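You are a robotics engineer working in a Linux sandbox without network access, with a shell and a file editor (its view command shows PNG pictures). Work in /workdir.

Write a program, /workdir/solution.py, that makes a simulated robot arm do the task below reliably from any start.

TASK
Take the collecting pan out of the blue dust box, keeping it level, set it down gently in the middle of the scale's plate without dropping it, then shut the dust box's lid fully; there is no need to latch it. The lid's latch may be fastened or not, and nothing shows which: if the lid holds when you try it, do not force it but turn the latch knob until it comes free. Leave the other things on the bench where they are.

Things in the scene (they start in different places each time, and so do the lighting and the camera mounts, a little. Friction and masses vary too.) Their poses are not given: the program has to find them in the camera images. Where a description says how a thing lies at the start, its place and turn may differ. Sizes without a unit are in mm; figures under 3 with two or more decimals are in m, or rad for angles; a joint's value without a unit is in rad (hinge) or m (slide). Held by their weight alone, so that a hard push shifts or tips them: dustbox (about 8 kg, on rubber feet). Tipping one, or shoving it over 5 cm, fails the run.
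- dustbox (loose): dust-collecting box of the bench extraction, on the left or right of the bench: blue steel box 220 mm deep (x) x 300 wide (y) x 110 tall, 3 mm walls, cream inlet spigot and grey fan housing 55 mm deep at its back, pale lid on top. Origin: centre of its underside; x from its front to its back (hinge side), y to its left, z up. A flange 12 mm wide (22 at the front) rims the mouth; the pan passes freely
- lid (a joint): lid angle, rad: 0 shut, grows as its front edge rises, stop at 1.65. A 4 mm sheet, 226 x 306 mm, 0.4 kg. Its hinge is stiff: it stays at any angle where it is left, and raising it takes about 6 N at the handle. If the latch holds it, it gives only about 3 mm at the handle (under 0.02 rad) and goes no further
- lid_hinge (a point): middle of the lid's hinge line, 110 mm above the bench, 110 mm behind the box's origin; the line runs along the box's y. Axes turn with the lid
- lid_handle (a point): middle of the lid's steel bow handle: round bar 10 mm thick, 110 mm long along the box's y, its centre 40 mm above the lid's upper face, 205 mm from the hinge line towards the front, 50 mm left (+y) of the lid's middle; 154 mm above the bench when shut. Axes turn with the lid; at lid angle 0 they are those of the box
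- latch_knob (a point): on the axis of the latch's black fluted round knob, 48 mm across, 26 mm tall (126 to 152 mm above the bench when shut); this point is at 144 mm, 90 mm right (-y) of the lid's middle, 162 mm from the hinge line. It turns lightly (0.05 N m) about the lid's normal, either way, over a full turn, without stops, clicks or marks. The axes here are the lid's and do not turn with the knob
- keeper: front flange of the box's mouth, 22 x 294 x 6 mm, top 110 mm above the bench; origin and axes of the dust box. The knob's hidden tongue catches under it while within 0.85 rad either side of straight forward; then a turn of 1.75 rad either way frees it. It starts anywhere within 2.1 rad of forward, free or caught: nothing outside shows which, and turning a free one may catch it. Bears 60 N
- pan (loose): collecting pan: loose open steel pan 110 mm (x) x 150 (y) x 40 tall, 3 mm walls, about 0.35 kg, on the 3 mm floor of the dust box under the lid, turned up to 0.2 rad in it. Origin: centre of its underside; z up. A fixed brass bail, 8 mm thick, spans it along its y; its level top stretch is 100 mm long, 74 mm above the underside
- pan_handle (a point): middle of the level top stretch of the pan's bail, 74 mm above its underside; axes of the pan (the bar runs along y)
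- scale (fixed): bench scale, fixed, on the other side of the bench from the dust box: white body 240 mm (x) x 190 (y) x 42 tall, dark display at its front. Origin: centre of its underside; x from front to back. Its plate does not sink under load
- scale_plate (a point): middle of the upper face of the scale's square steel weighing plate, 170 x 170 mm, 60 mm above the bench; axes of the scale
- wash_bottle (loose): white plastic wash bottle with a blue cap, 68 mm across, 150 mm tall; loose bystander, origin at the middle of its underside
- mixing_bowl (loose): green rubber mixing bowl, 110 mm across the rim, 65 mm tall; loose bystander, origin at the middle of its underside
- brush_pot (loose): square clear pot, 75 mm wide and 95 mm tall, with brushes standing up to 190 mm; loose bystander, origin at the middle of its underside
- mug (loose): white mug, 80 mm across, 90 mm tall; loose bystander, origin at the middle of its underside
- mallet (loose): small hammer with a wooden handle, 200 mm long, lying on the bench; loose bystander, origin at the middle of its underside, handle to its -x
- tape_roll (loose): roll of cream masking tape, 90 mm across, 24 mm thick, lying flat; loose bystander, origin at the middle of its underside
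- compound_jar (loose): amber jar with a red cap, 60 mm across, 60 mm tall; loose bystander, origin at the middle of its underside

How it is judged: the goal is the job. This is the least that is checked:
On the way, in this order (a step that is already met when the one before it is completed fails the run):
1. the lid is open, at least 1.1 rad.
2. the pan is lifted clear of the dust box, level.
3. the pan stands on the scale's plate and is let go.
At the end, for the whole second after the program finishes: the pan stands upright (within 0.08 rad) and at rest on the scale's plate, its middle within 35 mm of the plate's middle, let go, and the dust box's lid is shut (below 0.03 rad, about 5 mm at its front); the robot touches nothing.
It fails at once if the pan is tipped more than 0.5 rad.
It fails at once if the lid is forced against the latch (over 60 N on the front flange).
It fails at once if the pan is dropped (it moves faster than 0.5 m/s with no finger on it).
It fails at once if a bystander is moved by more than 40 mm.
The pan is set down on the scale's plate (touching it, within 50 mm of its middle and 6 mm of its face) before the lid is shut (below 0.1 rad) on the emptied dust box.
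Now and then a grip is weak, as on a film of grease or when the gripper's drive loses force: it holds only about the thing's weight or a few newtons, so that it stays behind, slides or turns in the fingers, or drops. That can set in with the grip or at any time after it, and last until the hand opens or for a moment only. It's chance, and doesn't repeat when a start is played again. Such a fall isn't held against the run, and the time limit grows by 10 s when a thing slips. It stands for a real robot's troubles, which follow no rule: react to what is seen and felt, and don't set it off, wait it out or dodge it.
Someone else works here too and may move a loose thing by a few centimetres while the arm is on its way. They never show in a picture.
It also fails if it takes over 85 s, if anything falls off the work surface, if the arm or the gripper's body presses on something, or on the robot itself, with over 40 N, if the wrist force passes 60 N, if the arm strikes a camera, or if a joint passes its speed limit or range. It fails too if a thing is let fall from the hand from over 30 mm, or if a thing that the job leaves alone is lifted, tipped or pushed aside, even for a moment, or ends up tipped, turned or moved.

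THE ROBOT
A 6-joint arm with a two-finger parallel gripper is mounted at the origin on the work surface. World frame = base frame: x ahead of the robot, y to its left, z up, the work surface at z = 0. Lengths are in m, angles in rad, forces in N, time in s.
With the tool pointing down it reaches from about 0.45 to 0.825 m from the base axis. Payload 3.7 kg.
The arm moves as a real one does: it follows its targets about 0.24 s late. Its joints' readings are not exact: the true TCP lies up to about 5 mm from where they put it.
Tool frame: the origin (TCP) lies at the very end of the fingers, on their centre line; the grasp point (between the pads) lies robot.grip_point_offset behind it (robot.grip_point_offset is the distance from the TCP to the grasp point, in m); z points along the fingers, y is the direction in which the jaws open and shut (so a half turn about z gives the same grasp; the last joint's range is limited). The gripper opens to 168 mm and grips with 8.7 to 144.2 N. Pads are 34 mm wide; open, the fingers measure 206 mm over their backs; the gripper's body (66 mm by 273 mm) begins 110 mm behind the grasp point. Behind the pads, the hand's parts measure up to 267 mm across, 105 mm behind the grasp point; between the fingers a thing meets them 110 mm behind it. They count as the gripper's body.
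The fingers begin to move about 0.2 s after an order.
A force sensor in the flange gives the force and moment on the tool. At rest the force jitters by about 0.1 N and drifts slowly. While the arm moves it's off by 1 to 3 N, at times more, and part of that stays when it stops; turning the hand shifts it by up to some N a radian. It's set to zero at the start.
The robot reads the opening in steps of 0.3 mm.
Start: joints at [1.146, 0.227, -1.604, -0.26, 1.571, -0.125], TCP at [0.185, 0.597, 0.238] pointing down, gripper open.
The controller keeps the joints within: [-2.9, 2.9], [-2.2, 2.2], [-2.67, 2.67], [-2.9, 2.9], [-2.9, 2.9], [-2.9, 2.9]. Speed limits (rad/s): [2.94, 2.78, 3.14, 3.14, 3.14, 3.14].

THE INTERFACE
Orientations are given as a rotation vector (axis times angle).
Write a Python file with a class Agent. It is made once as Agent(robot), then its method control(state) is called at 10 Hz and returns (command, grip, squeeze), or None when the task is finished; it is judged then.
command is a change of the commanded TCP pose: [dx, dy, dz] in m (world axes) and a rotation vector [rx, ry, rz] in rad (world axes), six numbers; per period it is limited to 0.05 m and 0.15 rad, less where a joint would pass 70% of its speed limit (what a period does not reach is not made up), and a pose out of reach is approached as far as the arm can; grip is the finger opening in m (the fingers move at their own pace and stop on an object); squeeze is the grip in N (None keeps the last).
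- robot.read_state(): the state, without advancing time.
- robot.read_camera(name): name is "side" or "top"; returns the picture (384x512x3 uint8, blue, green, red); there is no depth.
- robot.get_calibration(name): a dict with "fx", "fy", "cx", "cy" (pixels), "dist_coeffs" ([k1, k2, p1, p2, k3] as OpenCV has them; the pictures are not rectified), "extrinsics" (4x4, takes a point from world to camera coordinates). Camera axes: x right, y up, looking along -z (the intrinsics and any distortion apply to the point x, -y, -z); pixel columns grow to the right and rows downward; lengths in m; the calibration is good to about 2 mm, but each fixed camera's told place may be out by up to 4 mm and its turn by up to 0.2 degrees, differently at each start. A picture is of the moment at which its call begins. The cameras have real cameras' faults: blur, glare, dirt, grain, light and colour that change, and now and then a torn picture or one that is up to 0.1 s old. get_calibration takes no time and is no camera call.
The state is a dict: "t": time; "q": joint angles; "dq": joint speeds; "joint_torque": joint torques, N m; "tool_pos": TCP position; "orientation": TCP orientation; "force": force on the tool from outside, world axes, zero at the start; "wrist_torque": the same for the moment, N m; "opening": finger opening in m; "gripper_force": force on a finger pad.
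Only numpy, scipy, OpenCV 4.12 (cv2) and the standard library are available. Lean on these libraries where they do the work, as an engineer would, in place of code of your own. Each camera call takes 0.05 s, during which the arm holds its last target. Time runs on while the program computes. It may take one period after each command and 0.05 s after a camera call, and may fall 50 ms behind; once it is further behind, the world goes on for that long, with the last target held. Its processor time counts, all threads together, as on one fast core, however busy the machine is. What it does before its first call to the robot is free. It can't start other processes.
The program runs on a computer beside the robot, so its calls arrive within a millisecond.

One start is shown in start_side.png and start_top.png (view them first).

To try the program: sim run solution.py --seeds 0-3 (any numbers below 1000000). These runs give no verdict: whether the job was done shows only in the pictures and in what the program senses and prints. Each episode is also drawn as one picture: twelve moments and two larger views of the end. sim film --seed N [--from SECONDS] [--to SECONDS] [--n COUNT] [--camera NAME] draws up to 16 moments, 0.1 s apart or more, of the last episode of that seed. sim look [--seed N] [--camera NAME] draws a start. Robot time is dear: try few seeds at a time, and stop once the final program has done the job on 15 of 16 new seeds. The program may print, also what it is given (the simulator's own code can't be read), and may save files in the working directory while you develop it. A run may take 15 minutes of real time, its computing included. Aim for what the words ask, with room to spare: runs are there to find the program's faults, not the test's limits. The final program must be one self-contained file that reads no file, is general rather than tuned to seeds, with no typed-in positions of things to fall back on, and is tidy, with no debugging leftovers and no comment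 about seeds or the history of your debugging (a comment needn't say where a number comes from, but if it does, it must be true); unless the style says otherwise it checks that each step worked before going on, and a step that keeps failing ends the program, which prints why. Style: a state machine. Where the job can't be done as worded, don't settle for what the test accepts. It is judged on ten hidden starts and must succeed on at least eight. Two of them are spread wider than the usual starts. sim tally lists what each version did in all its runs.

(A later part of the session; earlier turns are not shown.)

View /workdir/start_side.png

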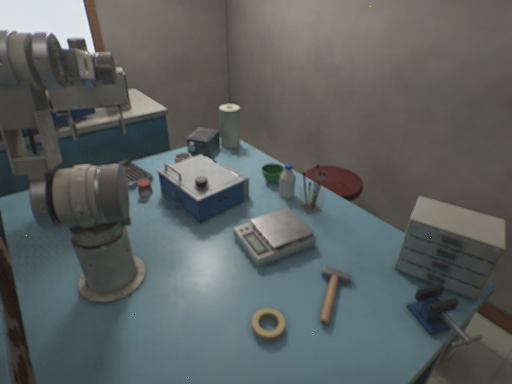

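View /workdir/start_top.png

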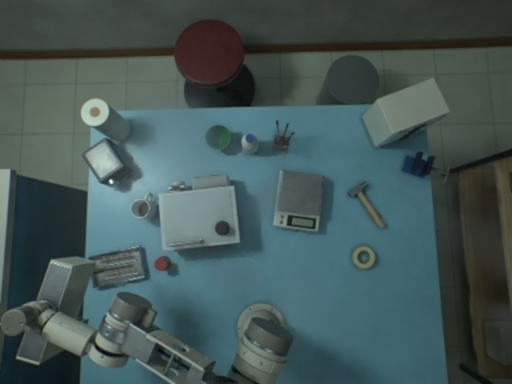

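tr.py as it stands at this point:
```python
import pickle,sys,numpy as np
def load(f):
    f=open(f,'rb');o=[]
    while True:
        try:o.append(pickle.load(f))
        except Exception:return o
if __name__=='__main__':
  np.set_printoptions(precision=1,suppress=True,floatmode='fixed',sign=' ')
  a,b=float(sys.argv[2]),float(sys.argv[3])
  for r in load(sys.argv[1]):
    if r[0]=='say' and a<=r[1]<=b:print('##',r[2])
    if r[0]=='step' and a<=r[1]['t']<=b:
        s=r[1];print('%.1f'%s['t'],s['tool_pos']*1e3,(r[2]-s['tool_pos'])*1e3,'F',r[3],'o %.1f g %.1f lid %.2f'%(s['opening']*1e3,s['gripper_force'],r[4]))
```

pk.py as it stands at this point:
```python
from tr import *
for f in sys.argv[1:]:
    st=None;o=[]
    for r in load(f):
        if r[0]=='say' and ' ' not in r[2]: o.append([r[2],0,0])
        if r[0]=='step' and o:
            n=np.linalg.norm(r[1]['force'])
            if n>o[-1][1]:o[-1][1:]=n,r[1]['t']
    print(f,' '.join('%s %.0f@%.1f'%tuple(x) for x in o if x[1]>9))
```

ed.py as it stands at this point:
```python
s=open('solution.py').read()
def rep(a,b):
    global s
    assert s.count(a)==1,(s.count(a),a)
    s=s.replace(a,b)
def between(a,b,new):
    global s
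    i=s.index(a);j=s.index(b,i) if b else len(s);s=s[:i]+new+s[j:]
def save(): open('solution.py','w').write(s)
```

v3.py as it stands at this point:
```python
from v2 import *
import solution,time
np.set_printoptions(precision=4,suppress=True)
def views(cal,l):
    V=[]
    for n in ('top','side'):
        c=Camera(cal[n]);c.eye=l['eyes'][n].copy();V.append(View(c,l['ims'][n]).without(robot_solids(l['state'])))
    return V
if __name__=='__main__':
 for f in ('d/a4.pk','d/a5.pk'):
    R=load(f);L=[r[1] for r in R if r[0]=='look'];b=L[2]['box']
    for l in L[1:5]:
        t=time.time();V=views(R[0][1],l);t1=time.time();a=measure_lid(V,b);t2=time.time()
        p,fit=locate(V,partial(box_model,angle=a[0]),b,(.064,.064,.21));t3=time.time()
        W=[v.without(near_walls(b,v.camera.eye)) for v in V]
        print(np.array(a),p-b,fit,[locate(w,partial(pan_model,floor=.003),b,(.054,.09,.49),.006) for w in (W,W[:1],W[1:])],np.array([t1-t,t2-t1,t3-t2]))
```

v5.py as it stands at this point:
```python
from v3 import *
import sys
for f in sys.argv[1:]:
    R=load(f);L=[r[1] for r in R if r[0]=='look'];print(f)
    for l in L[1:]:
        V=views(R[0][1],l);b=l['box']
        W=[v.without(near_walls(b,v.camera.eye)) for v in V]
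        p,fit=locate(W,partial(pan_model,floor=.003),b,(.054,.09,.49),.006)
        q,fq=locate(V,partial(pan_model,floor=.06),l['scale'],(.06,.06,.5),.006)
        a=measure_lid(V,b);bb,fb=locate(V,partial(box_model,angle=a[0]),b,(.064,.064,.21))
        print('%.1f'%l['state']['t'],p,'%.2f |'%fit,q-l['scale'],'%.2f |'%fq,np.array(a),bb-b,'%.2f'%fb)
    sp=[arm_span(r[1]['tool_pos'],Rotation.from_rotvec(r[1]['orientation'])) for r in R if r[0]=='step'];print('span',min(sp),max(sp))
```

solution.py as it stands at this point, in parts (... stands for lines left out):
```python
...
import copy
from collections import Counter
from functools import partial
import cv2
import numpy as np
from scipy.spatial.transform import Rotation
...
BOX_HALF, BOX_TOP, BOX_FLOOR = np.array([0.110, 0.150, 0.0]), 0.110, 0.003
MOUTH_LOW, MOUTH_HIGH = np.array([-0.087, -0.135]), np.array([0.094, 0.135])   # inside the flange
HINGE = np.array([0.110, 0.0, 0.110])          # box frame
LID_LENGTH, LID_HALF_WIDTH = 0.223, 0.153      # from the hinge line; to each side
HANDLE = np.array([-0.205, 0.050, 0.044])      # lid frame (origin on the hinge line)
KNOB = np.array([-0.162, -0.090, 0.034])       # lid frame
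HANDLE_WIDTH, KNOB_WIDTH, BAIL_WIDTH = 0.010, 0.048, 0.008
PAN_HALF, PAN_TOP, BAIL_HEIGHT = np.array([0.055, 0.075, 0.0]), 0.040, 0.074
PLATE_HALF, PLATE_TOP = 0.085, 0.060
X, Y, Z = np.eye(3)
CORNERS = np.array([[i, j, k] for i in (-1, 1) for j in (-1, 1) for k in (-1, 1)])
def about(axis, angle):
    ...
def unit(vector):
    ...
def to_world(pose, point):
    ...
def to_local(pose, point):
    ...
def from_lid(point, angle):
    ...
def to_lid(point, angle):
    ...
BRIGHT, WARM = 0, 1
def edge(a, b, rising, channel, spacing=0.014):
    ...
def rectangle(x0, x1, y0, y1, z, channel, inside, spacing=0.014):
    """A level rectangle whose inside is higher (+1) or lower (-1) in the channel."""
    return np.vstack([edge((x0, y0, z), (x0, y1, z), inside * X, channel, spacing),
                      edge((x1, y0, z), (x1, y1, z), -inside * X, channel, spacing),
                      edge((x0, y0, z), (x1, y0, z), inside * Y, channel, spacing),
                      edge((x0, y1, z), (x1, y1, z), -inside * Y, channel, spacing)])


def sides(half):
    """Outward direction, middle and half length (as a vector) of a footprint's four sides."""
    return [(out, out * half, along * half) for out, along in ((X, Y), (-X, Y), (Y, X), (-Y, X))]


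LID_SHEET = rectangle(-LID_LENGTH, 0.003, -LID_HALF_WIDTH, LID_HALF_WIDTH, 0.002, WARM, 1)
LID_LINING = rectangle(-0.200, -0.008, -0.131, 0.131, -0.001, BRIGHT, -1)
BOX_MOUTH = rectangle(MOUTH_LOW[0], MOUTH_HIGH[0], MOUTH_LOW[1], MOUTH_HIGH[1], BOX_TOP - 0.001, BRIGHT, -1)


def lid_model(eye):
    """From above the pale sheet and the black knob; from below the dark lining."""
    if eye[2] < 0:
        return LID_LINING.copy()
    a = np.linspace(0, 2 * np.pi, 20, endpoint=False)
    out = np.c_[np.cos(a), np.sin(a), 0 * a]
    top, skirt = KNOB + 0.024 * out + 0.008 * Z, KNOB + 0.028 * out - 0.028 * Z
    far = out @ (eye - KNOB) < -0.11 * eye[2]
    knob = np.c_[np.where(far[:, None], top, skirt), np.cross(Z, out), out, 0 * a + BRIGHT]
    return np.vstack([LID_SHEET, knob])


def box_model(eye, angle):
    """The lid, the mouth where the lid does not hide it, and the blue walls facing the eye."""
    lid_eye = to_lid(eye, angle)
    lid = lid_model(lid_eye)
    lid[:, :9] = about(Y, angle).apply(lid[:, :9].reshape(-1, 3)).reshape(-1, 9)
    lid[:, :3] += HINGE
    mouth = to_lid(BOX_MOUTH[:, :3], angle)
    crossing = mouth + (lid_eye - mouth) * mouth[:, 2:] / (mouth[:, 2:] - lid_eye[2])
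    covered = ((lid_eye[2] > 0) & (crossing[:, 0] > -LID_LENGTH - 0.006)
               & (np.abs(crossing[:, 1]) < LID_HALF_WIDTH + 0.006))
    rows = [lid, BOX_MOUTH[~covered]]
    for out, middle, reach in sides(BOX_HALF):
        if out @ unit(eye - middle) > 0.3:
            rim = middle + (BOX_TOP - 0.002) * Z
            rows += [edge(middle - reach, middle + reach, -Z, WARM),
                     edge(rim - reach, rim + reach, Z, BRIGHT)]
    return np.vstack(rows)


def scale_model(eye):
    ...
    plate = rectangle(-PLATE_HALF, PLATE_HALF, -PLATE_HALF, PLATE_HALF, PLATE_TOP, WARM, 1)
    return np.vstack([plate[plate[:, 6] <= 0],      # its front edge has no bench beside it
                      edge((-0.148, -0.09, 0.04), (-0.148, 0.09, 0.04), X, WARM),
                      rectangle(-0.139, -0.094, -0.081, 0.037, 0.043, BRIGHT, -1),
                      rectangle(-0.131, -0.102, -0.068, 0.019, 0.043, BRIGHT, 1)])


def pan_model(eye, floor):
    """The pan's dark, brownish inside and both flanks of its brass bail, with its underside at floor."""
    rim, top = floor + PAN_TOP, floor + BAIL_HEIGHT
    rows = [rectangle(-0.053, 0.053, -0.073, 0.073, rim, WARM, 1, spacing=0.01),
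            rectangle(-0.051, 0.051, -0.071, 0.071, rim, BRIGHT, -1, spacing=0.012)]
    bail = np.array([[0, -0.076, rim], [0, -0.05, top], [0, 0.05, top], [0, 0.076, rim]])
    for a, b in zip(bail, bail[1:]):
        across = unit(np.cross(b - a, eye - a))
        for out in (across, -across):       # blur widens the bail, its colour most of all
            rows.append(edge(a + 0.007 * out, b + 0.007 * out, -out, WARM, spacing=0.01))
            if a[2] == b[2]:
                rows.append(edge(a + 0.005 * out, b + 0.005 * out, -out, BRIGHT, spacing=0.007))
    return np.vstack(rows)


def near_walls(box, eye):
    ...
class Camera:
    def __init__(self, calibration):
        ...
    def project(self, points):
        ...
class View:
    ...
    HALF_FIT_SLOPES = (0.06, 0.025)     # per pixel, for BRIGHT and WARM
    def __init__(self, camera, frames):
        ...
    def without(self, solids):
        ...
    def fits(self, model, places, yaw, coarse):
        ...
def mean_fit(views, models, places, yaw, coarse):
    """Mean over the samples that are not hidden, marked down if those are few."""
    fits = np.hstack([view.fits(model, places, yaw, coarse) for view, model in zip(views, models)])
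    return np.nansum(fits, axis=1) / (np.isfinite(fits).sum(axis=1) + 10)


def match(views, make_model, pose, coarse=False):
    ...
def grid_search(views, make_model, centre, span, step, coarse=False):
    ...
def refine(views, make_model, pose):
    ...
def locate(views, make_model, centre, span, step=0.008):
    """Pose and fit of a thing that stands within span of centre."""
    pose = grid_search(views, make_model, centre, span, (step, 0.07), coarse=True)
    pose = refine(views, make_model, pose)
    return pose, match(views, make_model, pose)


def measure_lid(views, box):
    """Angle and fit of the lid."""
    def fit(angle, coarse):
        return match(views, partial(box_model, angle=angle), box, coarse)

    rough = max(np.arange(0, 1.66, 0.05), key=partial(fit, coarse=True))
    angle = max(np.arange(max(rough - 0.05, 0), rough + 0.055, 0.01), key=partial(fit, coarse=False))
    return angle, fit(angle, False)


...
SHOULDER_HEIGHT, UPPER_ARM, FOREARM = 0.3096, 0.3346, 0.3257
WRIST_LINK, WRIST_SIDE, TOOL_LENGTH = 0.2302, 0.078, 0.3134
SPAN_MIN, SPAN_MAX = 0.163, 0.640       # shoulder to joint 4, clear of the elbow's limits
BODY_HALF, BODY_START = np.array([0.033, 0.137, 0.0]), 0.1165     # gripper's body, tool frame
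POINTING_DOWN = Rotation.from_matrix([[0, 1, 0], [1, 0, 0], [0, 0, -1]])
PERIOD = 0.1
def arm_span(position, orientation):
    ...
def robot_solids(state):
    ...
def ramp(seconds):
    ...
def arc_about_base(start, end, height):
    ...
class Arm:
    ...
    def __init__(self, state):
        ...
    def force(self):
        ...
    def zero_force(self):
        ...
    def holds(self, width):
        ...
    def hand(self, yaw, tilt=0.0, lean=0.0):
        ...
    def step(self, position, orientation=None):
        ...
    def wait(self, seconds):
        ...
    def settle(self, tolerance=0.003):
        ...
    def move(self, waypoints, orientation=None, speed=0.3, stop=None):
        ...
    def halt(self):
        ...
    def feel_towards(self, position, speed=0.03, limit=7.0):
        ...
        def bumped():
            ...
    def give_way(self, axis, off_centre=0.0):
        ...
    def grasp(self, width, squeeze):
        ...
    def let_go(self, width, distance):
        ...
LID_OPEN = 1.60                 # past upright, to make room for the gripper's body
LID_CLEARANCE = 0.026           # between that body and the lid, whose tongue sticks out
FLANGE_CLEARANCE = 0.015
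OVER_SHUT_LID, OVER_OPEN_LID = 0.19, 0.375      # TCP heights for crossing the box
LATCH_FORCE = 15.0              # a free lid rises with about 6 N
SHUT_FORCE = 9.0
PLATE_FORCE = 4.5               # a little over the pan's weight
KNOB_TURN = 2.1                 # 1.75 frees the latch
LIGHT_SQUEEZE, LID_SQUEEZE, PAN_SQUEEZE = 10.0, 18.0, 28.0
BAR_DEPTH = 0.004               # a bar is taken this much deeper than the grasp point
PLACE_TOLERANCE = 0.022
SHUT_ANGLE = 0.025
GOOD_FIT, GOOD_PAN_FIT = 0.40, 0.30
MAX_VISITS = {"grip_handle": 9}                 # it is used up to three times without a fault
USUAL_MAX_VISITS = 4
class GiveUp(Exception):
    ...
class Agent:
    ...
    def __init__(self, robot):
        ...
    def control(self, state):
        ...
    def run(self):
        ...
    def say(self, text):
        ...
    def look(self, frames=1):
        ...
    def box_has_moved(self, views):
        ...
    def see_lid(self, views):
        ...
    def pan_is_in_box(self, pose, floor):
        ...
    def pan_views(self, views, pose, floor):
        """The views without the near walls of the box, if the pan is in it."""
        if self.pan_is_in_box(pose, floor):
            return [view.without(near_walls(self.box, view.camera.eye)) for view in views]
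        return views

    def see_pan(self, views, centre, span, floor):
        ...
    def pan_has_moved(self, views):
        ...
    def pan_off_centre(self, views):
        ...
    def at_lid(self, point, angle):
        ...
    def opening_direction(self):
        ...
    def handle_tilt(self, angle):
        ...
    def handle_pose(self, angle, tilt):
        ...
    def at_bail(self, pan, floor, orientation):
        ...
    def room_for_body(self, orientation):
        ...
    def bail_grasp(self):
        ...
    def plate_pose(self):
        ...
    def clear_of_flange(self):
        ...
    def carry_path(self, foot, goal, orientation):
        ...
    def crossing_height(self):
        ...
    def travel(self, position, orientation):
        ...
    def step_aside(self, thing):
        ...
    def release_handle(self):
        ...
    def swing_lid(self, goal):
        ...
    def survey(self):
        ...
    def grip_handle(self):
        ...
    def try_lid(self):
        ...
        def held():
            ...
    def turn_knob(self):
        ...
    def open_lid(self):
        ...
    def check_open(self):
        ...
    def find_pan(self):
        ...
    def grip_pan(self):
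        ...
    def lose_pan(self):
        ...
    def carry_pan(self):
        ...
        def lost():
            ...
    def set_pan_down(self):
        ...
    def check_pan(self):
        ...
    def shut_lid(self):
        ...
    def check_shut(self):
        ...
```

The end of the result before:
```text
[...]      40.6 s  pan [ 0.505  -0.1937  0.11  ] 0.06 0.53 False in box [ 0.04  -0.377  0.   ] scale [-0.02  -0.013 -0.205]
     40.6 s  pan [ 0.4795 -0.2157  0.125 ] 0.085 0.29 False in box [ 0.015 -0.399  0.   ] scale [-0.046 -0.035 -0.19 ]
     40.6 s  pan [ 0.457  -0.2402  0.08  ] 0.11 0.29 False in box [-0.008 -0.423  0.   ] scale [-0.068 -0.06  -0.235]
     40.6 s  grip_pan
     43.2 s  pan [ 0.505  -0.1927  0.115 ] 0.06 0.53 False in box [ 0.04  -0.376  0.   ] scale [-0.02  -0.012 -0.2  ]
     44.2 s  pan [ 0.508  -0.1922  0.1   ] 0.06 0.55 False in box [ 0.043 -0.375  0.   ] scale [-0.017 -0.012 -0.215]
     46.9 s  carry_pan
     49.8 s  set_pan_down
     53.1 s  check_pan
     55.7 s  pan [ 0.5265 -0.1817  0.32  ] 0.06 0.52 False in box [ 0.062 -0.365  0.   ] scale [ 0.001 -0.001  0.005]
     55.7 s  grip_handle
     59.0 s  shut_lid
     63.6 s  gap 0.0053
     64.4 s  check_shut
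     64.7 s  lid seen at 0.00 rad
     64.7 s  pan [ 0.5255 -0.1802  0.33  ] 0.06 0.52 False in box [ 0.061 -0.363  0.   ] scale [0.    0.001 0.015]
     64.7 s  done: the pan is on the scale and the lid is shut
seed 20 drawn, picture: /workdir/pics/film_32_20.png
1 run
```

```bash
cd /workdir; python3 tr.py d/r26803.pk 7 9.2; python3 tr.py d/r26803.pk 19.8 21.8; python3 tr.py d/r26803.pk 62 64.5; python3 pk.py d/r26803.pk; python3 -c "
import cv2,numpy as np
cv2.imwrite('m.png',np.vstack([cv2.imread('pics/film_3%d_%d.png'%k)[675:] for k in ((0,18),(1,19))]))"
```

View /workdir/m.png

```text
7.0 [ 371.9  232.6  143.7] [ 0.7 -0.2  2.5] F [-2.0  0.2 -1.0] o 12.2 g 0.5 lid 0.00
7.1 [ 371.9  232.6  144.4] [ 0.8 -0.2  2.6] F [-2.8 -0.0 -1.6] o 12.2 g 1.0 lid 0.00
7.2 [ 372.0  232.5  145.0] [ 0.9 -0.2  2.7] F [-3.6  0.3 -2.8] o 12.2 g 1.5 lid 0.00
7.3 [ 372.0  232.5  145.6] [ 1.1 -0.1  2.8] F [-5.0  0.3 -4.0] o 12.2 g 2.1 lid 0.00
7.4 [ 372.1  232.5  146.2] [ 1.2 -0.1  2.9] F [-5.8  0.1 -4.6] o 12.2 g 2.7 lid 0.00
7.5 [ 372.1  232.5  146.8] [ 1.3 -0.1  3.0] F [-6.8  0.1 -5.2] o 12.2 g 3.1 lid 0.00
7.6 [ 372.2  232.4  147.5] [ 1.3 -0.1  2.8] F [-6.4  0.2 -5.6] o 12.2 g 3.1 lid 0.00
## open_lid
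7.7 [ 372.3  232.4  148.2] [ 2.4 -0.1  6.8] F [-7.2  0.4 -5.0] o 12.2 g 3.2 lid 0.08
7.8 [ 372.5  232.4  148.9] [ 5.3 -0.0 15.4] F [-6.3  1.1 -5.2] o 12.2 g 2.9 lid 0.13
7.9 [ 372.7  232.4  150.3] [  8.5   0.1  23.1] F [-7.0  0.5 -6.0] o 12.2 g 3.1 lid 0.17
8.0 [ 373.7  232.3  154.5] [ 11.3   0.1  28.0] F [-10.5   0.1  -4.7] o 12.2 g 4.9 lid 0.22
8.1 [ 375.6  232.4  161.2] [ 13.5   0.0  30.1] F [-16.5  -1.8  -2.4] o 12.2 g 7.9 lid 0.27
8.2 [ 378.8  232.5  169.6] [14.9 -0.0 30.4] F [-15.7  -4.0  -1.4] o 12.2 g 7.5 lid 0.31
8.3 [ 382.8  232.5  178.6] [ 16.0   0.0  29.8] F [-12.8  -3.5  -2.4] o 9.7 g 18.0 lid 0.36
8.4 [ 386.9  232.5  187.4] [ 17.2   0.0  29.2] F [-16.2  -3.3  -0.7] o 9.7 g 18.0 lid 0.41
8.5 [ 391.3  232.6  196.3] [18.6 -0.0 28.4] F [-20.8  -3.4   1.1] o 9.7 g 18.0 lid 0.45
8.6 [ 396.2  232.9  205.4] [19.7 -0.3 27.0] F [-21.6  -2.6   3.8] o 9.7 g 18.0 lid 0.50
8.7 [ 401.5  233.3  213.9] [20.8 -0.7 25.8] F [-22.3  -2.3   5.0] o 9.7 g 18.0 lid 0.55
8.8 [ 407.2  233.6  222.2] [21.9 -0.9 24.8] F [-23.6  -0.7   7.4] o 9.7 g 18.0 lid 0.59
8.9 [ 413.2  233.9  230.2] [23.0 -1.2 23.5] F [-24.3  -0.6   8.7] o 9.7 g 18.0 lid 0.64
9.0 [ 419.6  234.1  238.0] [23.9 -1.4 22.2] F [-24.3  -0.6  10.6] o 9.7 g 18.0 lid 0.69
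9.1 [ 426.4  234.3  245.6] [24.8 -1.5 20.8] F [-24.5  -0.7  12.5] o 9.7 g 18.0 lid 0.74
19.8 [ 474.4  195.6   63.4] [-0.2 -0.2 -0.5] F [ 0.2 -0.3 -0.3] o 35.3 g 0.0 lid 1.60
19.9 [ 474.4  195.5   63.3] [-0.1 -0.2 -0.3] F [ 0.2 -0.0 -0.3] o 20.4 g 0.0 lid 1.60
20.0 [ 474.5  195.6   63.5] [-0.3 -0.2 -0.5] F [ 0.3  0.6  0.4] o 7.6 g 10.1 lid 1.60
20.1 [ 474.5  195.6   63.5] [-0.3 -0.3 -0.5] F [ 0.3 -0.2  1.4] o 7.6 g 10.0 lid 1.60
20.2 [ 474.5  195.6   63.4] [ 0.1 -0.3 -0.3] F [ 0.2 -0.1  1.0] o 7.6 g 10.0 lid 1.60
20.3 [ 474.5  195.6   63.4] [ 0.1 -0.3 -0.3] F [ 0.7  0.1  2.4] o 7.6 g 16.3 lid 1.60
20.4 [ 474.5  195.6   63.4] [ 0.1 -0.3 -0.3] F [-0.1  0.3  1.9] o 7.6 g 16.3 lid 1.60
## carry_pan
20.5 [ 474.6  195.5   63.3] [ 0.0 -0.2  2.4] F [ 0.9 -0.1  2.0] o 7.6 g 16.3 lid 1.60
20.6 [ 474.6  195.4   63.1] [ 0.0 -0.1  7.6] F [ 1.3 -0.5  2.2] o 7.6 g 16.3 lid 1.60
20.7 [ 474.4  195.4   63.1] [ 0.2 -0.0 10.1] F [-0.0 -1.1 -2.1] o 7.6 g 16.3 lid 1.60
20.8 [ 474.3  195.4   65.0] [ 0.3 -0.1 15.2] F [-0.3 -0.4 -3.6] o 7.6 g 16.3 lid 1.60
20.9 [ 474.8  195.6   69.4] [-0.2 -0.3 25.0] F [ 0.1 -0.8 -3.2] o 7.6 g 16.3 lid 1.60
21.0 [ 474.6  195.5   73.5] [ 0.0 -0.2 35.1] F [-0.1 -0.4 -4.3] o 7.6 g 16.3 lid 1.60
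21.1 [ 474.0  195.3   79.7] [  0.6   0.0  43.1] F [-1.8 -1.1  5.6] o 6.4 g 15.7 lid 1.60
21.2 [ 474.7  195.5   91.4] [-0.0 -0.0  1.3] F [ 0.4 -0.9 -2.4] o 0.9 g 0.0 lid 1.60
21.3 [ 475.9  196.0  106.1] [ -1.2  -0.5 -14.7] F [-0.3 -0.5  0.1] o 0.6 g 0.0 lid 1.60
## the pan slipped out
## find_pan
21.4 [ 479.7  197.3  116.5] [-5.0 -1.8 -9.3] F [ 1.1  0.4  6.6] o 0.6 g 0.0 lid 1.60
21.5 [ 476.1  196.0  102.6] [-1.4 -0.5 36.1] F [ 1.0  0.4 -2.0] o 0.6 g 0.0 lid 1.60
21.6 [ 471.4  194.4   92.0] [  3.2   1.2  78.2] F [-0.1 -0.4 -4.4] o 0.6 g 0.0 lid 1.60
21.7 [ 470.5  194.0  100.8] [   4.1    1.5  100.9] F [ 0.6 -0.4 -4.9] o 10.0 g 0.0 lid 1.60
62.0 [ 395.9  235.0  198.8] [-14.3  -2.6 -30.6] F [11.2 14.0 -3.8] o 9.7 g 17.8 lid 0.15
62.1 [ 391.4  235.1  190.2] [-13.1  -2.7 -31.4] F [11.0 14.4 -4.9] o 9.7 g 17.9 lid 0.11
62.2 [ 387.5  235.1  181.8] [-11.9  -2.7 -32.5] F [11.5 12.5 -4.4] o 9.7 g 17.9 lid 0.06
62.3 [ 384.0  235.1  173.0] [ -9.5  -2.7 -28.6] F [11.0 13.2 -3.3] o 9.7 g 17.9 lid 0.03
62.4 [ 380.8  235.1  163.8] [ -6.2  -2.8 -19.4] F [11.2 14.2 -3.4] o 9.7 g 17.9 lid 0.03
62.5 [ 378.0  234.9  155.4] [ -3.3  -2.5 -11.1] F [12.4 11.7 -3.0] o 9.7 g 17.9 lid 0.03
62.6 [ 376.3  234.6  150.0] [-1.4 -2.2 -5.8] F [12.5 10.5 -3.6] o 9.7 g 17.9 lid 0.03
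62.7 [ 375.8  234.6  147.9] [-0.8 -2.2 -3.6] F [10.8 10.9 -2.3] o 9.7 g 17.9 lid 0.03
62.8 [ 375.7  234.6  146.9] [-0.7 -2.2 -3.0] F [ 9.3 10.9 -1.5] o 9.7 g 17.9 lid 0.03
62.9 [ 375.5  234.5  146.4] [-0.8 -2.1 -3.1] F [ 7.7 10.3 -1.5] o 9.7 g 10.0 lid 0.03
63.0 [ 375.5  234.5  146.0] [-0.9 -2.1 -3.4] F [ 6.7 10.7 -0.9] o 9.7 g 10.0 lid 0.03
63.1 [ 375.4  234.5  145.6] [-1.0 -2.1 -3.7] F [ 6.6 10.5 -1.4] o 9.7 g 10.0 lid 0.03
63.2 [ 375.3  234.5  145.1] [-1.0 -2.1 -3.8] F [ 7.1 10.2 -1.2] o 9.7 g 10.0 lid 0.03
63.3 [ 375.1  234.5  144.5] [-1.1 -2.1 -3.9] F [ 7.1 10.6 -0.8] o 9.7 g 10.0 lid 0.03
63.4 [ 375.1  234.5  144.0] [-1.2 -2.2 -4.1] F [ 1.3  6.7  8.0] o 9.7 g 10.0 lid 0.03
63.5 [ 375.2  234.6  143.8] [ 0.0  0.0  0.0] F [-4.9  3.8 16.8] o 9.7 g 10.0 lid 0.03
## gap 0.0053
63.6 [ 375.2  234.5  143.4] [ 0.0  0.1  0.4] F [-4.1  3.1 15.7] o 9.7 g 10.0 lid 0.03
63.7 [ 375.2  234.5  143.3] [ 0.0  0.1  0.4] F [-1.5  2.5 11.2] o 9.7 g 10.0 lid 0.03
63.8 [ 375.1  234.4  143.5] [ 0.1  0.2  0.2] F [ 5.6  3.5 -1.5] o 9.7 g 10.0 lid 0.03
63.9 [ 374.5  234.1  143.1] [ 0.7  0.4  7.6] F [-0.2  0.4 -0.9] o 18.5 g 0.0 lid 0.03
64.0 [ 374.6  234.3  143.3] [  0.6   0.3  21.1] F [ 0.3  0.2 -0.2] o 21.6 g 0.0 lid 0.03
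64.1 [ 374.2  234.1  144.4] [  1.0   0.4  33.7] F [ 0.3  0.3 -1.6] o 21.9 g 0.0 lid 0.03
64.2 [ 374.2  234.1  150.6] [  1.1   0.4  41.2] F [ 0.9  0.4 -2.1] o 21.9 g 0.0 lid 0.03
64.3 [ 375.0  234.5  162.0] [  0.2   0.1  36.8] F [ 0.4 -0.1 -0.7] o 21.9 g 0.0 lid 0.03
## check_shut
64.4 [ 375.6  234.8  175.0] [-0.4 -0.2 23.7] F [ 0.3  0.1 -0.7] o 21.9 g 0.0 lid 0.03
d/r26803.pk grip_handle 22@4.7 try_lid 12@6.1 open_lid 37@9.6 set_pan_down 41@35.8 set_pan_down 16@52.3 shut_lid 19@63.5
```

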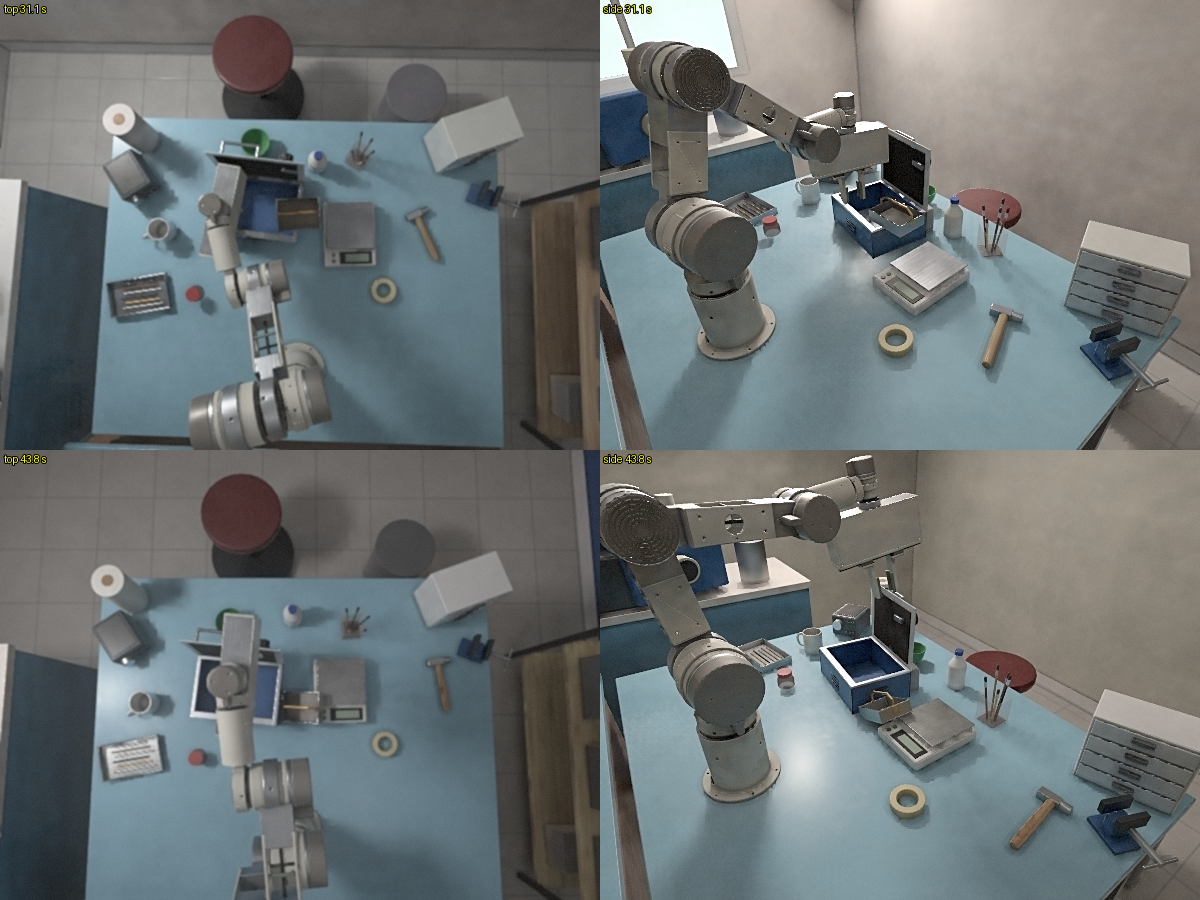

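```bash
cd /workdir; ls -t d/r*.pk | head -6; python3 - <<'E'
from ed import *
rep("def pan_model(eye, floor):","def pan_model(eye, floor, roll=0.0):")
between('''    """The pan's dark, brownish''',"    rows = [rectangle(-0.053",'''    """The pan's dark, brownish inside and both flanks of its brass bail. Its underside is at
    floor, before it is rolled about the middle of the bail, as when it leans on something."""
    rim, top, middle = PAN_TOP - BAIL_HEIGHT, 0.0, (floor + BAIL_HEIGHT) * Z
    eye = about(X, -roll).apply(eye - middle)
''')
rep('''BRIGHT, spacing=0.007))
    return np.vstack(rows)''','''BRIGHT, spacing=0.007))
    return placed(np.vstack(rows), about(X, roll), middle)''')
rep('''def sides(half):''','''def placed(model, turn, origin):
    """The model turned and then shifted."""
    vectors = turn.apply(model[:, :9].reshape(-1, 3)).reshape(-1, 9)
    return np.c_[vectors[:, :3] + origin, vectors[:, 3:], model[:, 9]]


def sides(half):''')
between("    lid = lid_model(lid_eye)","    mouth = to_lid","    lid = placed(lid_model(lid_eye), about(Y, angle), HINGE)\n")
rep("LID_LINING.copy()","LID_LINING")
rep('''def measure_lid(''','''def locate_fallen_pan(views, centre, span):
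    """Pose, floor height, roll and fit of a pan that may rest on anything. The top view gives
    the line of sight to its bail; both views then tell where on that line it is."""
    eye, guess = views[0].camera.eye, 0.05
    seen = max((locate(views[:1], partial(pan_model, floor=guess, roll=roll), centre, span)
                for roll in (-0.3, 0.0, 0.3)), key=lambda found: found[1])[0]

    def tried(floor, roll):
        sunk = (floor - guess) / (eye[2] - guess - BAIL_HEIGHT)
        model = partial(pan_model, floor=floor, roll=roll)
        pose = grid_search(views, model, seen + sunk * np.r_[eye[:2] - seen[:2], 0],
                           (0.004, 0.016, 0.04), (0.002, 0.04))
        return pose, floor, roll, match(views, model, pose)

    def best(floors, rolls):
        return max((tried(floor, roll) for floor in floors for roll in rolls), key=lambda found: found[3])

    _, floor, roll, _ = best(np.arange(0, 0.125, 0.01), (-0.4, -0.2, 0.0, 0.2, 0.4))
    return best(floor + np.array([-0.006, -0.003, 0, 0.003, 0.006]), roll + np.array([-0.1, -0.05, 0, 0.05, 0.1]))


def measure_lid(''')
rep('''        """The views without the near walls of the box, if the pan is in it."""
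        if self.pan_is_in_box(pose, floor):
            return [view.without(near_walls(self.box, view.camera.eye)) for view in views]
        return views''','''        """The views, without the walls that hide part of a pan in the box from the side."""
        top, side = views
        if self.pan_is_in_box(pose, floor):
            side = side.without(near_walls(self.box, side.camera.eye))
        return [top, side]''')
save()
E
cat > v7.py <<'E'
from v3 import *
import sys,glob,os
fs=sorted(glob.glob('d/r*.pk'),key=os.path.getmtime)
for f in fs[-6:]:
    R=load(f);print(f);cur=None
    for r in R:
        if r[0]=='say' and ' ' not in r[2]:cur=r[2]
        if r[0]=='look' and cur=='find_pan':
            l=r[1];V=views(R[0][1],l);b=l['box']
            W=[V[0],V[1].without(near_walls(b,V[1].camera.eye))]
            p,fit=locate(W,partial(pan_model,floor=.003),b,(.048,.072,.49),.006)
            t=time.time();g=locate_fallen_pan(V,np.r_[(b[:2]+l['scale'][:2])/2,b[2]],(.13,.32,.7))
            print('  %.1f'%l['state']['t'],p,'%.2f'%fit,'|',g[0],np.array(g[1:]),'%.2f s'%(time.time()-t))
E
python3 v7.py
```

```text
d/r26803.pk
d/r17505.pk
d/r5130.pk
d/r3466.pk
d/r15397.pk
d/r1042.pk
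d/r1042.pk
  16.7 [ 0.5153 -0.2221 -0.075 ] 0.56 | [ 0.5153 -0.2221 -0.07  ] [0.003  0.     0.5357] 2.15 s
  27.1 [ 0.5213 -0.2236 -0.085 ] 0.53 | [ 0.5221 -0.2234 -0.065 ] [0.003  0.     0.5147] 2.03 s
d/r15397.pk
  23.0 [ 0.5234  0.2044 -0.205 ] 0.45 | [ 0.5234  0.2192 -0.245 ] [ 0.01   -0.3     0.4303] 3.17 s
d/r3466.pk
  15.6 [ 0.5366 -0.2082 -0.205 ] 0.56 | [ 0.5379 -0.2057 -0.205 ] [ 0.003  -0.05    0.5125] 2.31 s
  25.5 [ 0.5436 -0.2097 -0.195 ] 0.56 | [ 0.5455 -0.2057 -0.225 ] [ 0.     -0.1     0.5244] 2.93 s
d/r5130.pk
  15.9 [0.581 0.146 0.07 ] 0.47 | [0.5788 0.1444 0.055 ] [0.007  0.     0.4244] 2.06 s
  27.2 [ 0.5375  0.234  -0.17  ] 0.38 | [0.5633 0.0105 0.1   ] [0.113  0.     0.5449] 3.17 s
d/r17505.pk
  27.5 [ 0.5157  0.2477 -0.135 ] 0.49 | [ 0.5159  0.244  -0.15  ] [ 0.003  -0.1     0.4998] 1.70 s
  39.6 [0.5442 0.2262 0.04  ] 0.19 | [ 0.6247  0.2865 -0.085 ] [ 0.026  -0.1     0.2127] 2.87 s
  40.6 [0.5442 0.2262 0.04  ] 0.18 | [ 0.6242  0.2865 -0.09  ] [ 0.026  -0.1     0.2135] 1.70 s
  41.7 [0.5437 0.2272 0.06  ] 0.18 | [ 0.6242  0.2865 -0.09  ] [ 0.026  -0.1     0.2093] 1.78 s
d/r26803.pk
  14.3 [ 0.4645  0.1958 -0.075 ] 0.52 | [ 0.4662  0.2025 -0.1   ] [ 0.    -0.15   0.481] 1.78 s
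  23.8 [ 0.4725  0.1963 -0.055 ] 0.51 | [ 0.4745  0.2015 -0.055 ] [ 0.     -0.1     0.4982] 2.01 s
  40.6 [0.4025 0.1488 0.3   ] 0.30 | [ 0.5056 -0.1925  0.105 ] [ 0.06   -0.05    0.5368] 2.61 s
```

```bash
cd /workdir; cat > v8.py <<'E'
from v3 import *
o=[]
for f,t,pose,fl in (('d/r5130.pk',27.2,(0.5375,0.234,-0.17),.003),('d/r17505.pk',39.6,(.47,0.0,0),.02)):
    R=load(f);l=min((r[1] for r in R if r[0]=='look'),key=lambda l:abs(l['state']['t']-t));V=views(R[0][1],l);row=[]
    if fl<.01:V[1]=V[1].without(near_walls(l['box'],V[1].camera.eye))
    for v in V:
        u=v.camera.project(np.r_[pose[:2],.07]);im=v.picture*np.where(np.isnan(v.gradients[True][...,:1]),.6,1).astype('f4')
        p=cv2.resize(cv2.getRectSubPix(im,(101,101),tuple(map(float,u))),None,fx=7,fy=7,interpolation=cv2.INTER_CUBIC)
        if fl<.01:
          m=pan_model(to_local(pose,v.camera.eye),fl)
          for q in (v.camera.project(to_world(pose,m[:,:3]))-u+50.5)*7: cv2.circle(p,tuple(map(int,q)),1,(0,0,255),-1)
        row.append(p*1.2)
    o.append(np.hstack(row))
cv2.imwrite('m.png',np.clip(np.vstack(o),0,255).astype('u1'))
E
python3 v8.py
```

View /workdir/m.png

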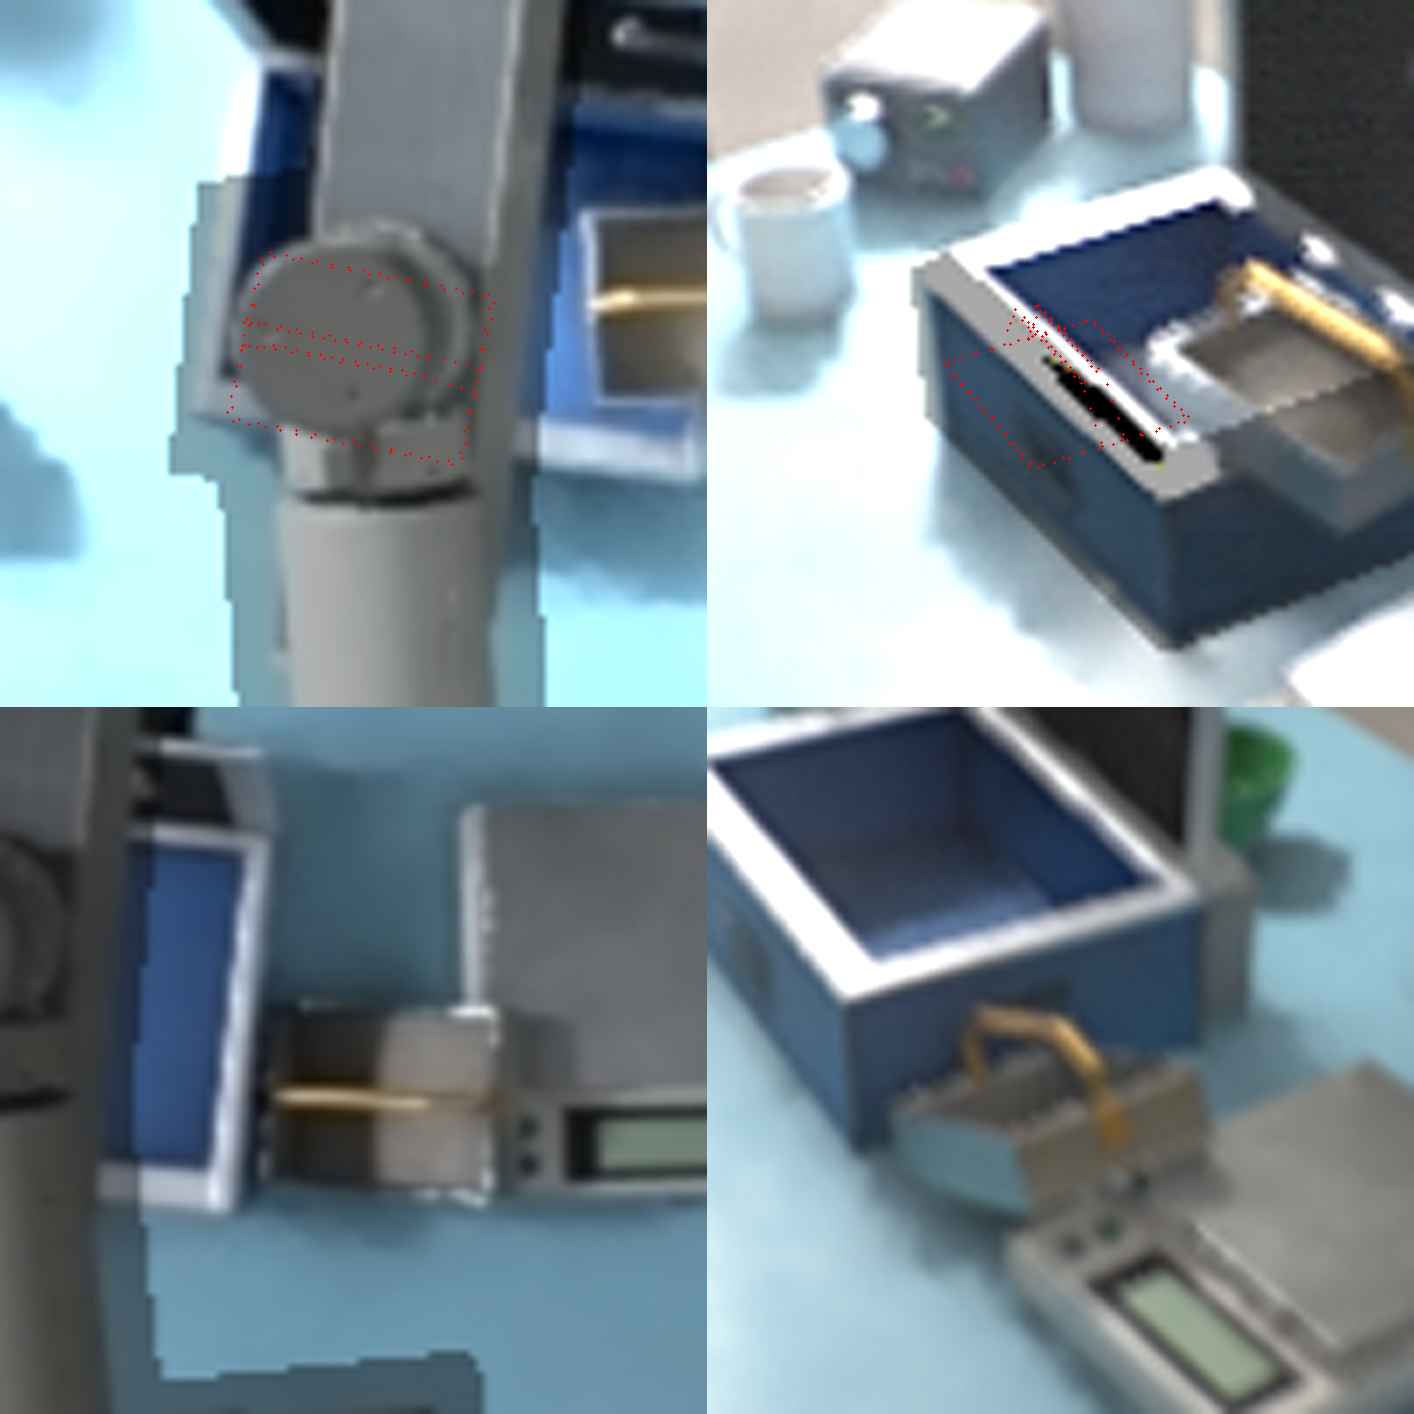

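```bash
cd /workdir; python3 - <<'E'
from ed import *
rep("(np.isfinite(fits).sum(axis=1) + 10)","np.maximum(np.isfinite(fits).sum(axis=1) + 10, 0.4 * fits.shape[1])")
between("    seen = max((locate(views[:1]","    def tried",'''    seen, _ = locate(views[:1], partial(pan_model, floor=guess), centre, span)

''')
between("        pose = grid_search(views, model, seen + sunk","def measure_lid",'''        pose = grid_search(views, model, seen + sunk * np.r_[eye[:2] - seen[:2], 0],
                           (0.003, 0.018, 0.0), (0.003, 0.04))
        return match(views, model, pose) - 0.1 * abs(roll), pose, floor, roll    # level is likelier

    def best(floors, rolls):
        return max((tried(floor, roll) for floor in floors for roll in rolls), key=lambda found: found[0])[1:]

    _, floor, roll = best(np.arange(0, 0.125, 0.01), (-0.4, -0.2, 0.0, 0.2, 0.4))
    pose, floor, roll = best(floor + np.linspace(-0.008, 0.008, 5), roll + np.linspace(-0.1, 0.1, 5))
    model = partial(pan_model, floor=floor, roll=roll)
    pose = refine(views, model, pose)
    return pose, floor, roll, match(views, model, pose)


''')
save()
E
python3 v7.py; python3 v5.py d/r1053.pk d/r4852.pk d/r7004.pk
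```

```text
d/r1042.pk
  16.7 [ 0.5153 -0.2221 -0.075 ] 0.56 | [ 0.5153 -0.222  -0.08  ] [0.004  0.     0.5402] 1.54 s
  27.1 [ 0.5213 -0.2236 -0.085 ] 0.53 | [ 0.5229 -0.2228 -0.07  ] [0.     0.     0.5183] 0.83 s
d/r15397.pk
  23.0 [ 0.5234  0.2044 -0.205 ] 0.45 | [ 0.5232  0.2076 -0.2   ] [ 0.006  -0.1     0.4009] 1.05 s
d/r3466.pk
  15.6 [ 0.5366 -0.2082 -0.205 ] 0.56 | [ 0.5364 -0.2077 -0.205 ] [0.004  0.     0.5163] 1.62 s
  25.5 [ 0.5436 -0.2097 -0.195 ] 0.56 | [ 0.5432 -0.2093 -0.2   ] [0.004  0.     0.5248] 1.00 s
d/r5130.pk
  15.9 [0.581 0.146 0.07 ] 0.47 | [0.5799 0.145  0.06  ] [0.006  0.     0.4278] 1.04 s
  27.2 [0.575 0.074 0.035] 0.27 | [0.5632 0.0109 0.09  ] [0.114  0.     0.5436] 0.91 s
d/r17505.pk
  27.5 [ 0.5157  0.2477 -0.135 ] 0.49 | [ 0.5166  0.2455 -0.13  ] [0.     0.     0.4989] 0.98 s
  39.6 [0.5442 0.2262 0.04  ] 0.19 | [ 0.6265  0.2832 -0.035 ] [0.024  0.     0.2064] 1.14 s
  40.6 [0.5442 0.2262 0.04  ] 0.18 | [ 0.6271  0.2796 -0.005 ] [0.02   0.05   0.2023] 0.96 s
  41.7 [0.5437 0.2272 0.06  ] 0.18 | [ 0.6245  0.2828 -0.055 ] [0.024  0.     0.2058] 1.17 s
d/r26803.pk
  14.3 [ 0.4645  0.1958 -0.075 ] 0.52 | [ 0.5731  0.2673 -0.    ] [0.03   0.     0.2898] 1.36 s
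  23.8 [ 0.4725  0.1963 -0.055 ] 0.51 | [ 0.5716  0.2678 -0.005 ] [0.03  0.    0.283] 1.02 s
  40.6 [ 0.401   0.2473 -0.11  ] 0.25 | [ 0.5721  0.2663 -0.04  ] [0.03   0.     0.2886] 0.83 s
d/r1053.pk
3.0 [ 0.4789  0.1172 -0.55  ] 0.10 | [ 0.07   -0.0155  0.445 ] 0.08 | [0.     0.6224] [ 0.     -0.0005  0.    ] 0.62
9.3 [0.5399 0.1067 0.42  ] 0.12 | [ 0.0695 -0.04   -0.57  ] 0.09 | [0.    0.603] [-0.001  -0.0005  0.    ] 0.60
16.8 [ 0.4804  0.1192 -0.57  ] 0.10 | [ 0.073 -0.046 -0.585] 0.09 | [0.     0.6206] [-0.0005 -0.0005  0.    ] 0.62
28.5 [ 0.5384  0.1142 -0.21  ] 0.49 | [-0.002 -0.046 -0.52 ] 0.07 | [1.6    0.7729] [0.001 0.002 0.   ] 0.78
28.8 [ 0.5384  0.1142 -0.21  ] 0.50 | [-0.0005 -0.0425 -0.53  ] 0.08 | [1.6    0.7758] [0.001 0.002 0.   ] 0.78
30.9 [ 0.5379  0.1142 -0.225 ] 0.47 | [ 0.003 -0.044 -0.46 ] 0.07 | [1.6    0.7668] [0.001  0.0015 0.005 ] 0.77
32.4 [ 0.5429  0.1157 -0.255 ] 0.37 | [-0.0065 -0.074   0.265 ] 0.10 | [1.6    0.7721] [0.001 0.002 0.   ] 0.78
45.1 [ 0.4744  0.2097 -0.085 ] 0.14 | [-0.0005  0.0005  0.01  ] 0.58 | [1.61   0.7285] [ 0.001   0.0025 -0.005 ] 0.73
45.4 [ 0.4759  0.2267 -0.09  ] 0.15 | [-0.001  0.     0.005] 0.59 | [1.61   0.7282] [0.001  0.0025 0.    ] 0.73
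55.2 [ 0.4799  0.1192 -0.555 ] 0.09 | [0.     0.0015 0.005 ] 0.59 | [0.     0.6165] [-0.0005 -0.0005  0.    ] 0.62
span 0.1942596639872546 0.6070845308490067
d/r4852.pk
3.0 [ 0.476   0.0894 -0.425 ] 0.12 | [ 0.0015 -0.063  -0.2   ] 0.09 | [0.     0.6302] [ 0.0005 -0.0015  0.    ] 0.63
14.7 [ 0.541   0.1569 -0.145 ] 0.44 | [-0.0005 -0.0555  0.02  ] 0.11 | [1.61   0.7197] [0.0015 0.     0.    ] 0.72
15.0 [ 0.54    0.1569 -0.145 ] 0.45 | [ 0.003  -0.0645 -0.145 ] 0.10 | [1.61   0.7165] [0.0015 0.     0.    ] 0.72
17.1 [ 0.5415  0.1579 -0.195 ] 0.43 | [ 0.0055 -0.0605 -0.135 ] 0.12 | [1.61   0.6894] [0.0015 0.     0.    ] 0.69
18.6 [ 0.5385  0.1609 -0.095 ] 0.34 | [ 0.008  -0.0635 -0.09  ] 0.10 | [1.61   0.7384] [ 0.001   0.0005 -0.005 ] 0.74
31.6 [0.4815 0.2449 0.06  ] 0.17 | [0.0015 0.0005 0.005 ] 0.54 | [1.61   0.6908] [ 0.002 -0.001  0.   ] 0.70
31.9 [0.4815 0.2449 0.06  ] 0.18 | [0.001 0.001 0.   ] 0.54 | [1.61   0.6925] [ 0.002  -0.0005  0.005 ] 0.70
42.0 [ 0.4765  0.0914 -0.42  ] 0.12 | [0.002 0.    0.01 ] 0.49 | [0.     0.5899] [ 0.0005 -0.001  -0.005 ] 0.59
span 0.22506128920142807 0.6204358712664453
d/r7004.pk
2.9 [ 0.4417  0.2864 -0.495 ] 0.11 | [-0.0145 -0.0335 -0.09  ] 0.11 | [0.     0.5884] [ 0.     -0.0005  0.005 ] 0.59
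9.3 [ 0.5332  0.3085 -0.48  ] 0.13 | [ 0.011 -0.038  0.525] 0.11 | [0.     0.5971] [0.     0.0005 0.005 ] 0.60
17.4 [ 0.4392  0.2884 -0.395 ] 0.14 | [-0.0145 -0.0335 -0.07  ] 0.11 | [0.     0.5856] [ 0.0005 -0.001   0.    ] 0.59
27.9 [ 0.4967  0.2834 -0.155 ] 0.47 | [-0.0075 -0.0585  0.06  ] 0.10 | [1.6    0.7672] [0.0005 0.     0.005 ] 0.77
28.2 [ 0.4962  0.2834 -0.155 ] 0.47 | [-0.0105 -0.059   0.115 ] 0.10 | [1.6   0.767] [0.0005 0.     0.005 ] 0.77
30.6 [ 0.4967  0.2874 -0.135 ] 0.46 | [-0.014  -0.0405 -0.07  ] 0.12 | [1.6    0.7316] [ 0.0005 -0.001   0.005 ] 0.73
32.1 [ 0.4937  0.278  -0.055 ] 0.38 | [-0.005  -0.0645 -0.025 ] 0.10 | [1.6    0.7107] [ 0.    -0.001  0.   ] 0.71
45.5 [ 0.4452  0.401  -0.07  ] 0.17 | [-0.0005  0.003   0.035 ] 0.54 | [1.6    0.7373] [-0.001 -0.001  0.   ] 0.74
45.8 [ 0.4442  0.3905 -0.04  ] 0.18 | [-0.0005  0.003   0.035 ] 0.54 | [1.6    0.7368] [-0.001 -0.001  0.   ] 0.74
55.5 [ 0.4437  0.2919 -0.485 ] 0.12 | [-0.0005  0.0015  0.015 ] 0.55 | [0.     0.5751] [ 0.     -0.0005  0.005 ] 0.58
span 0.18271382427974997 0.6339225595751504
```

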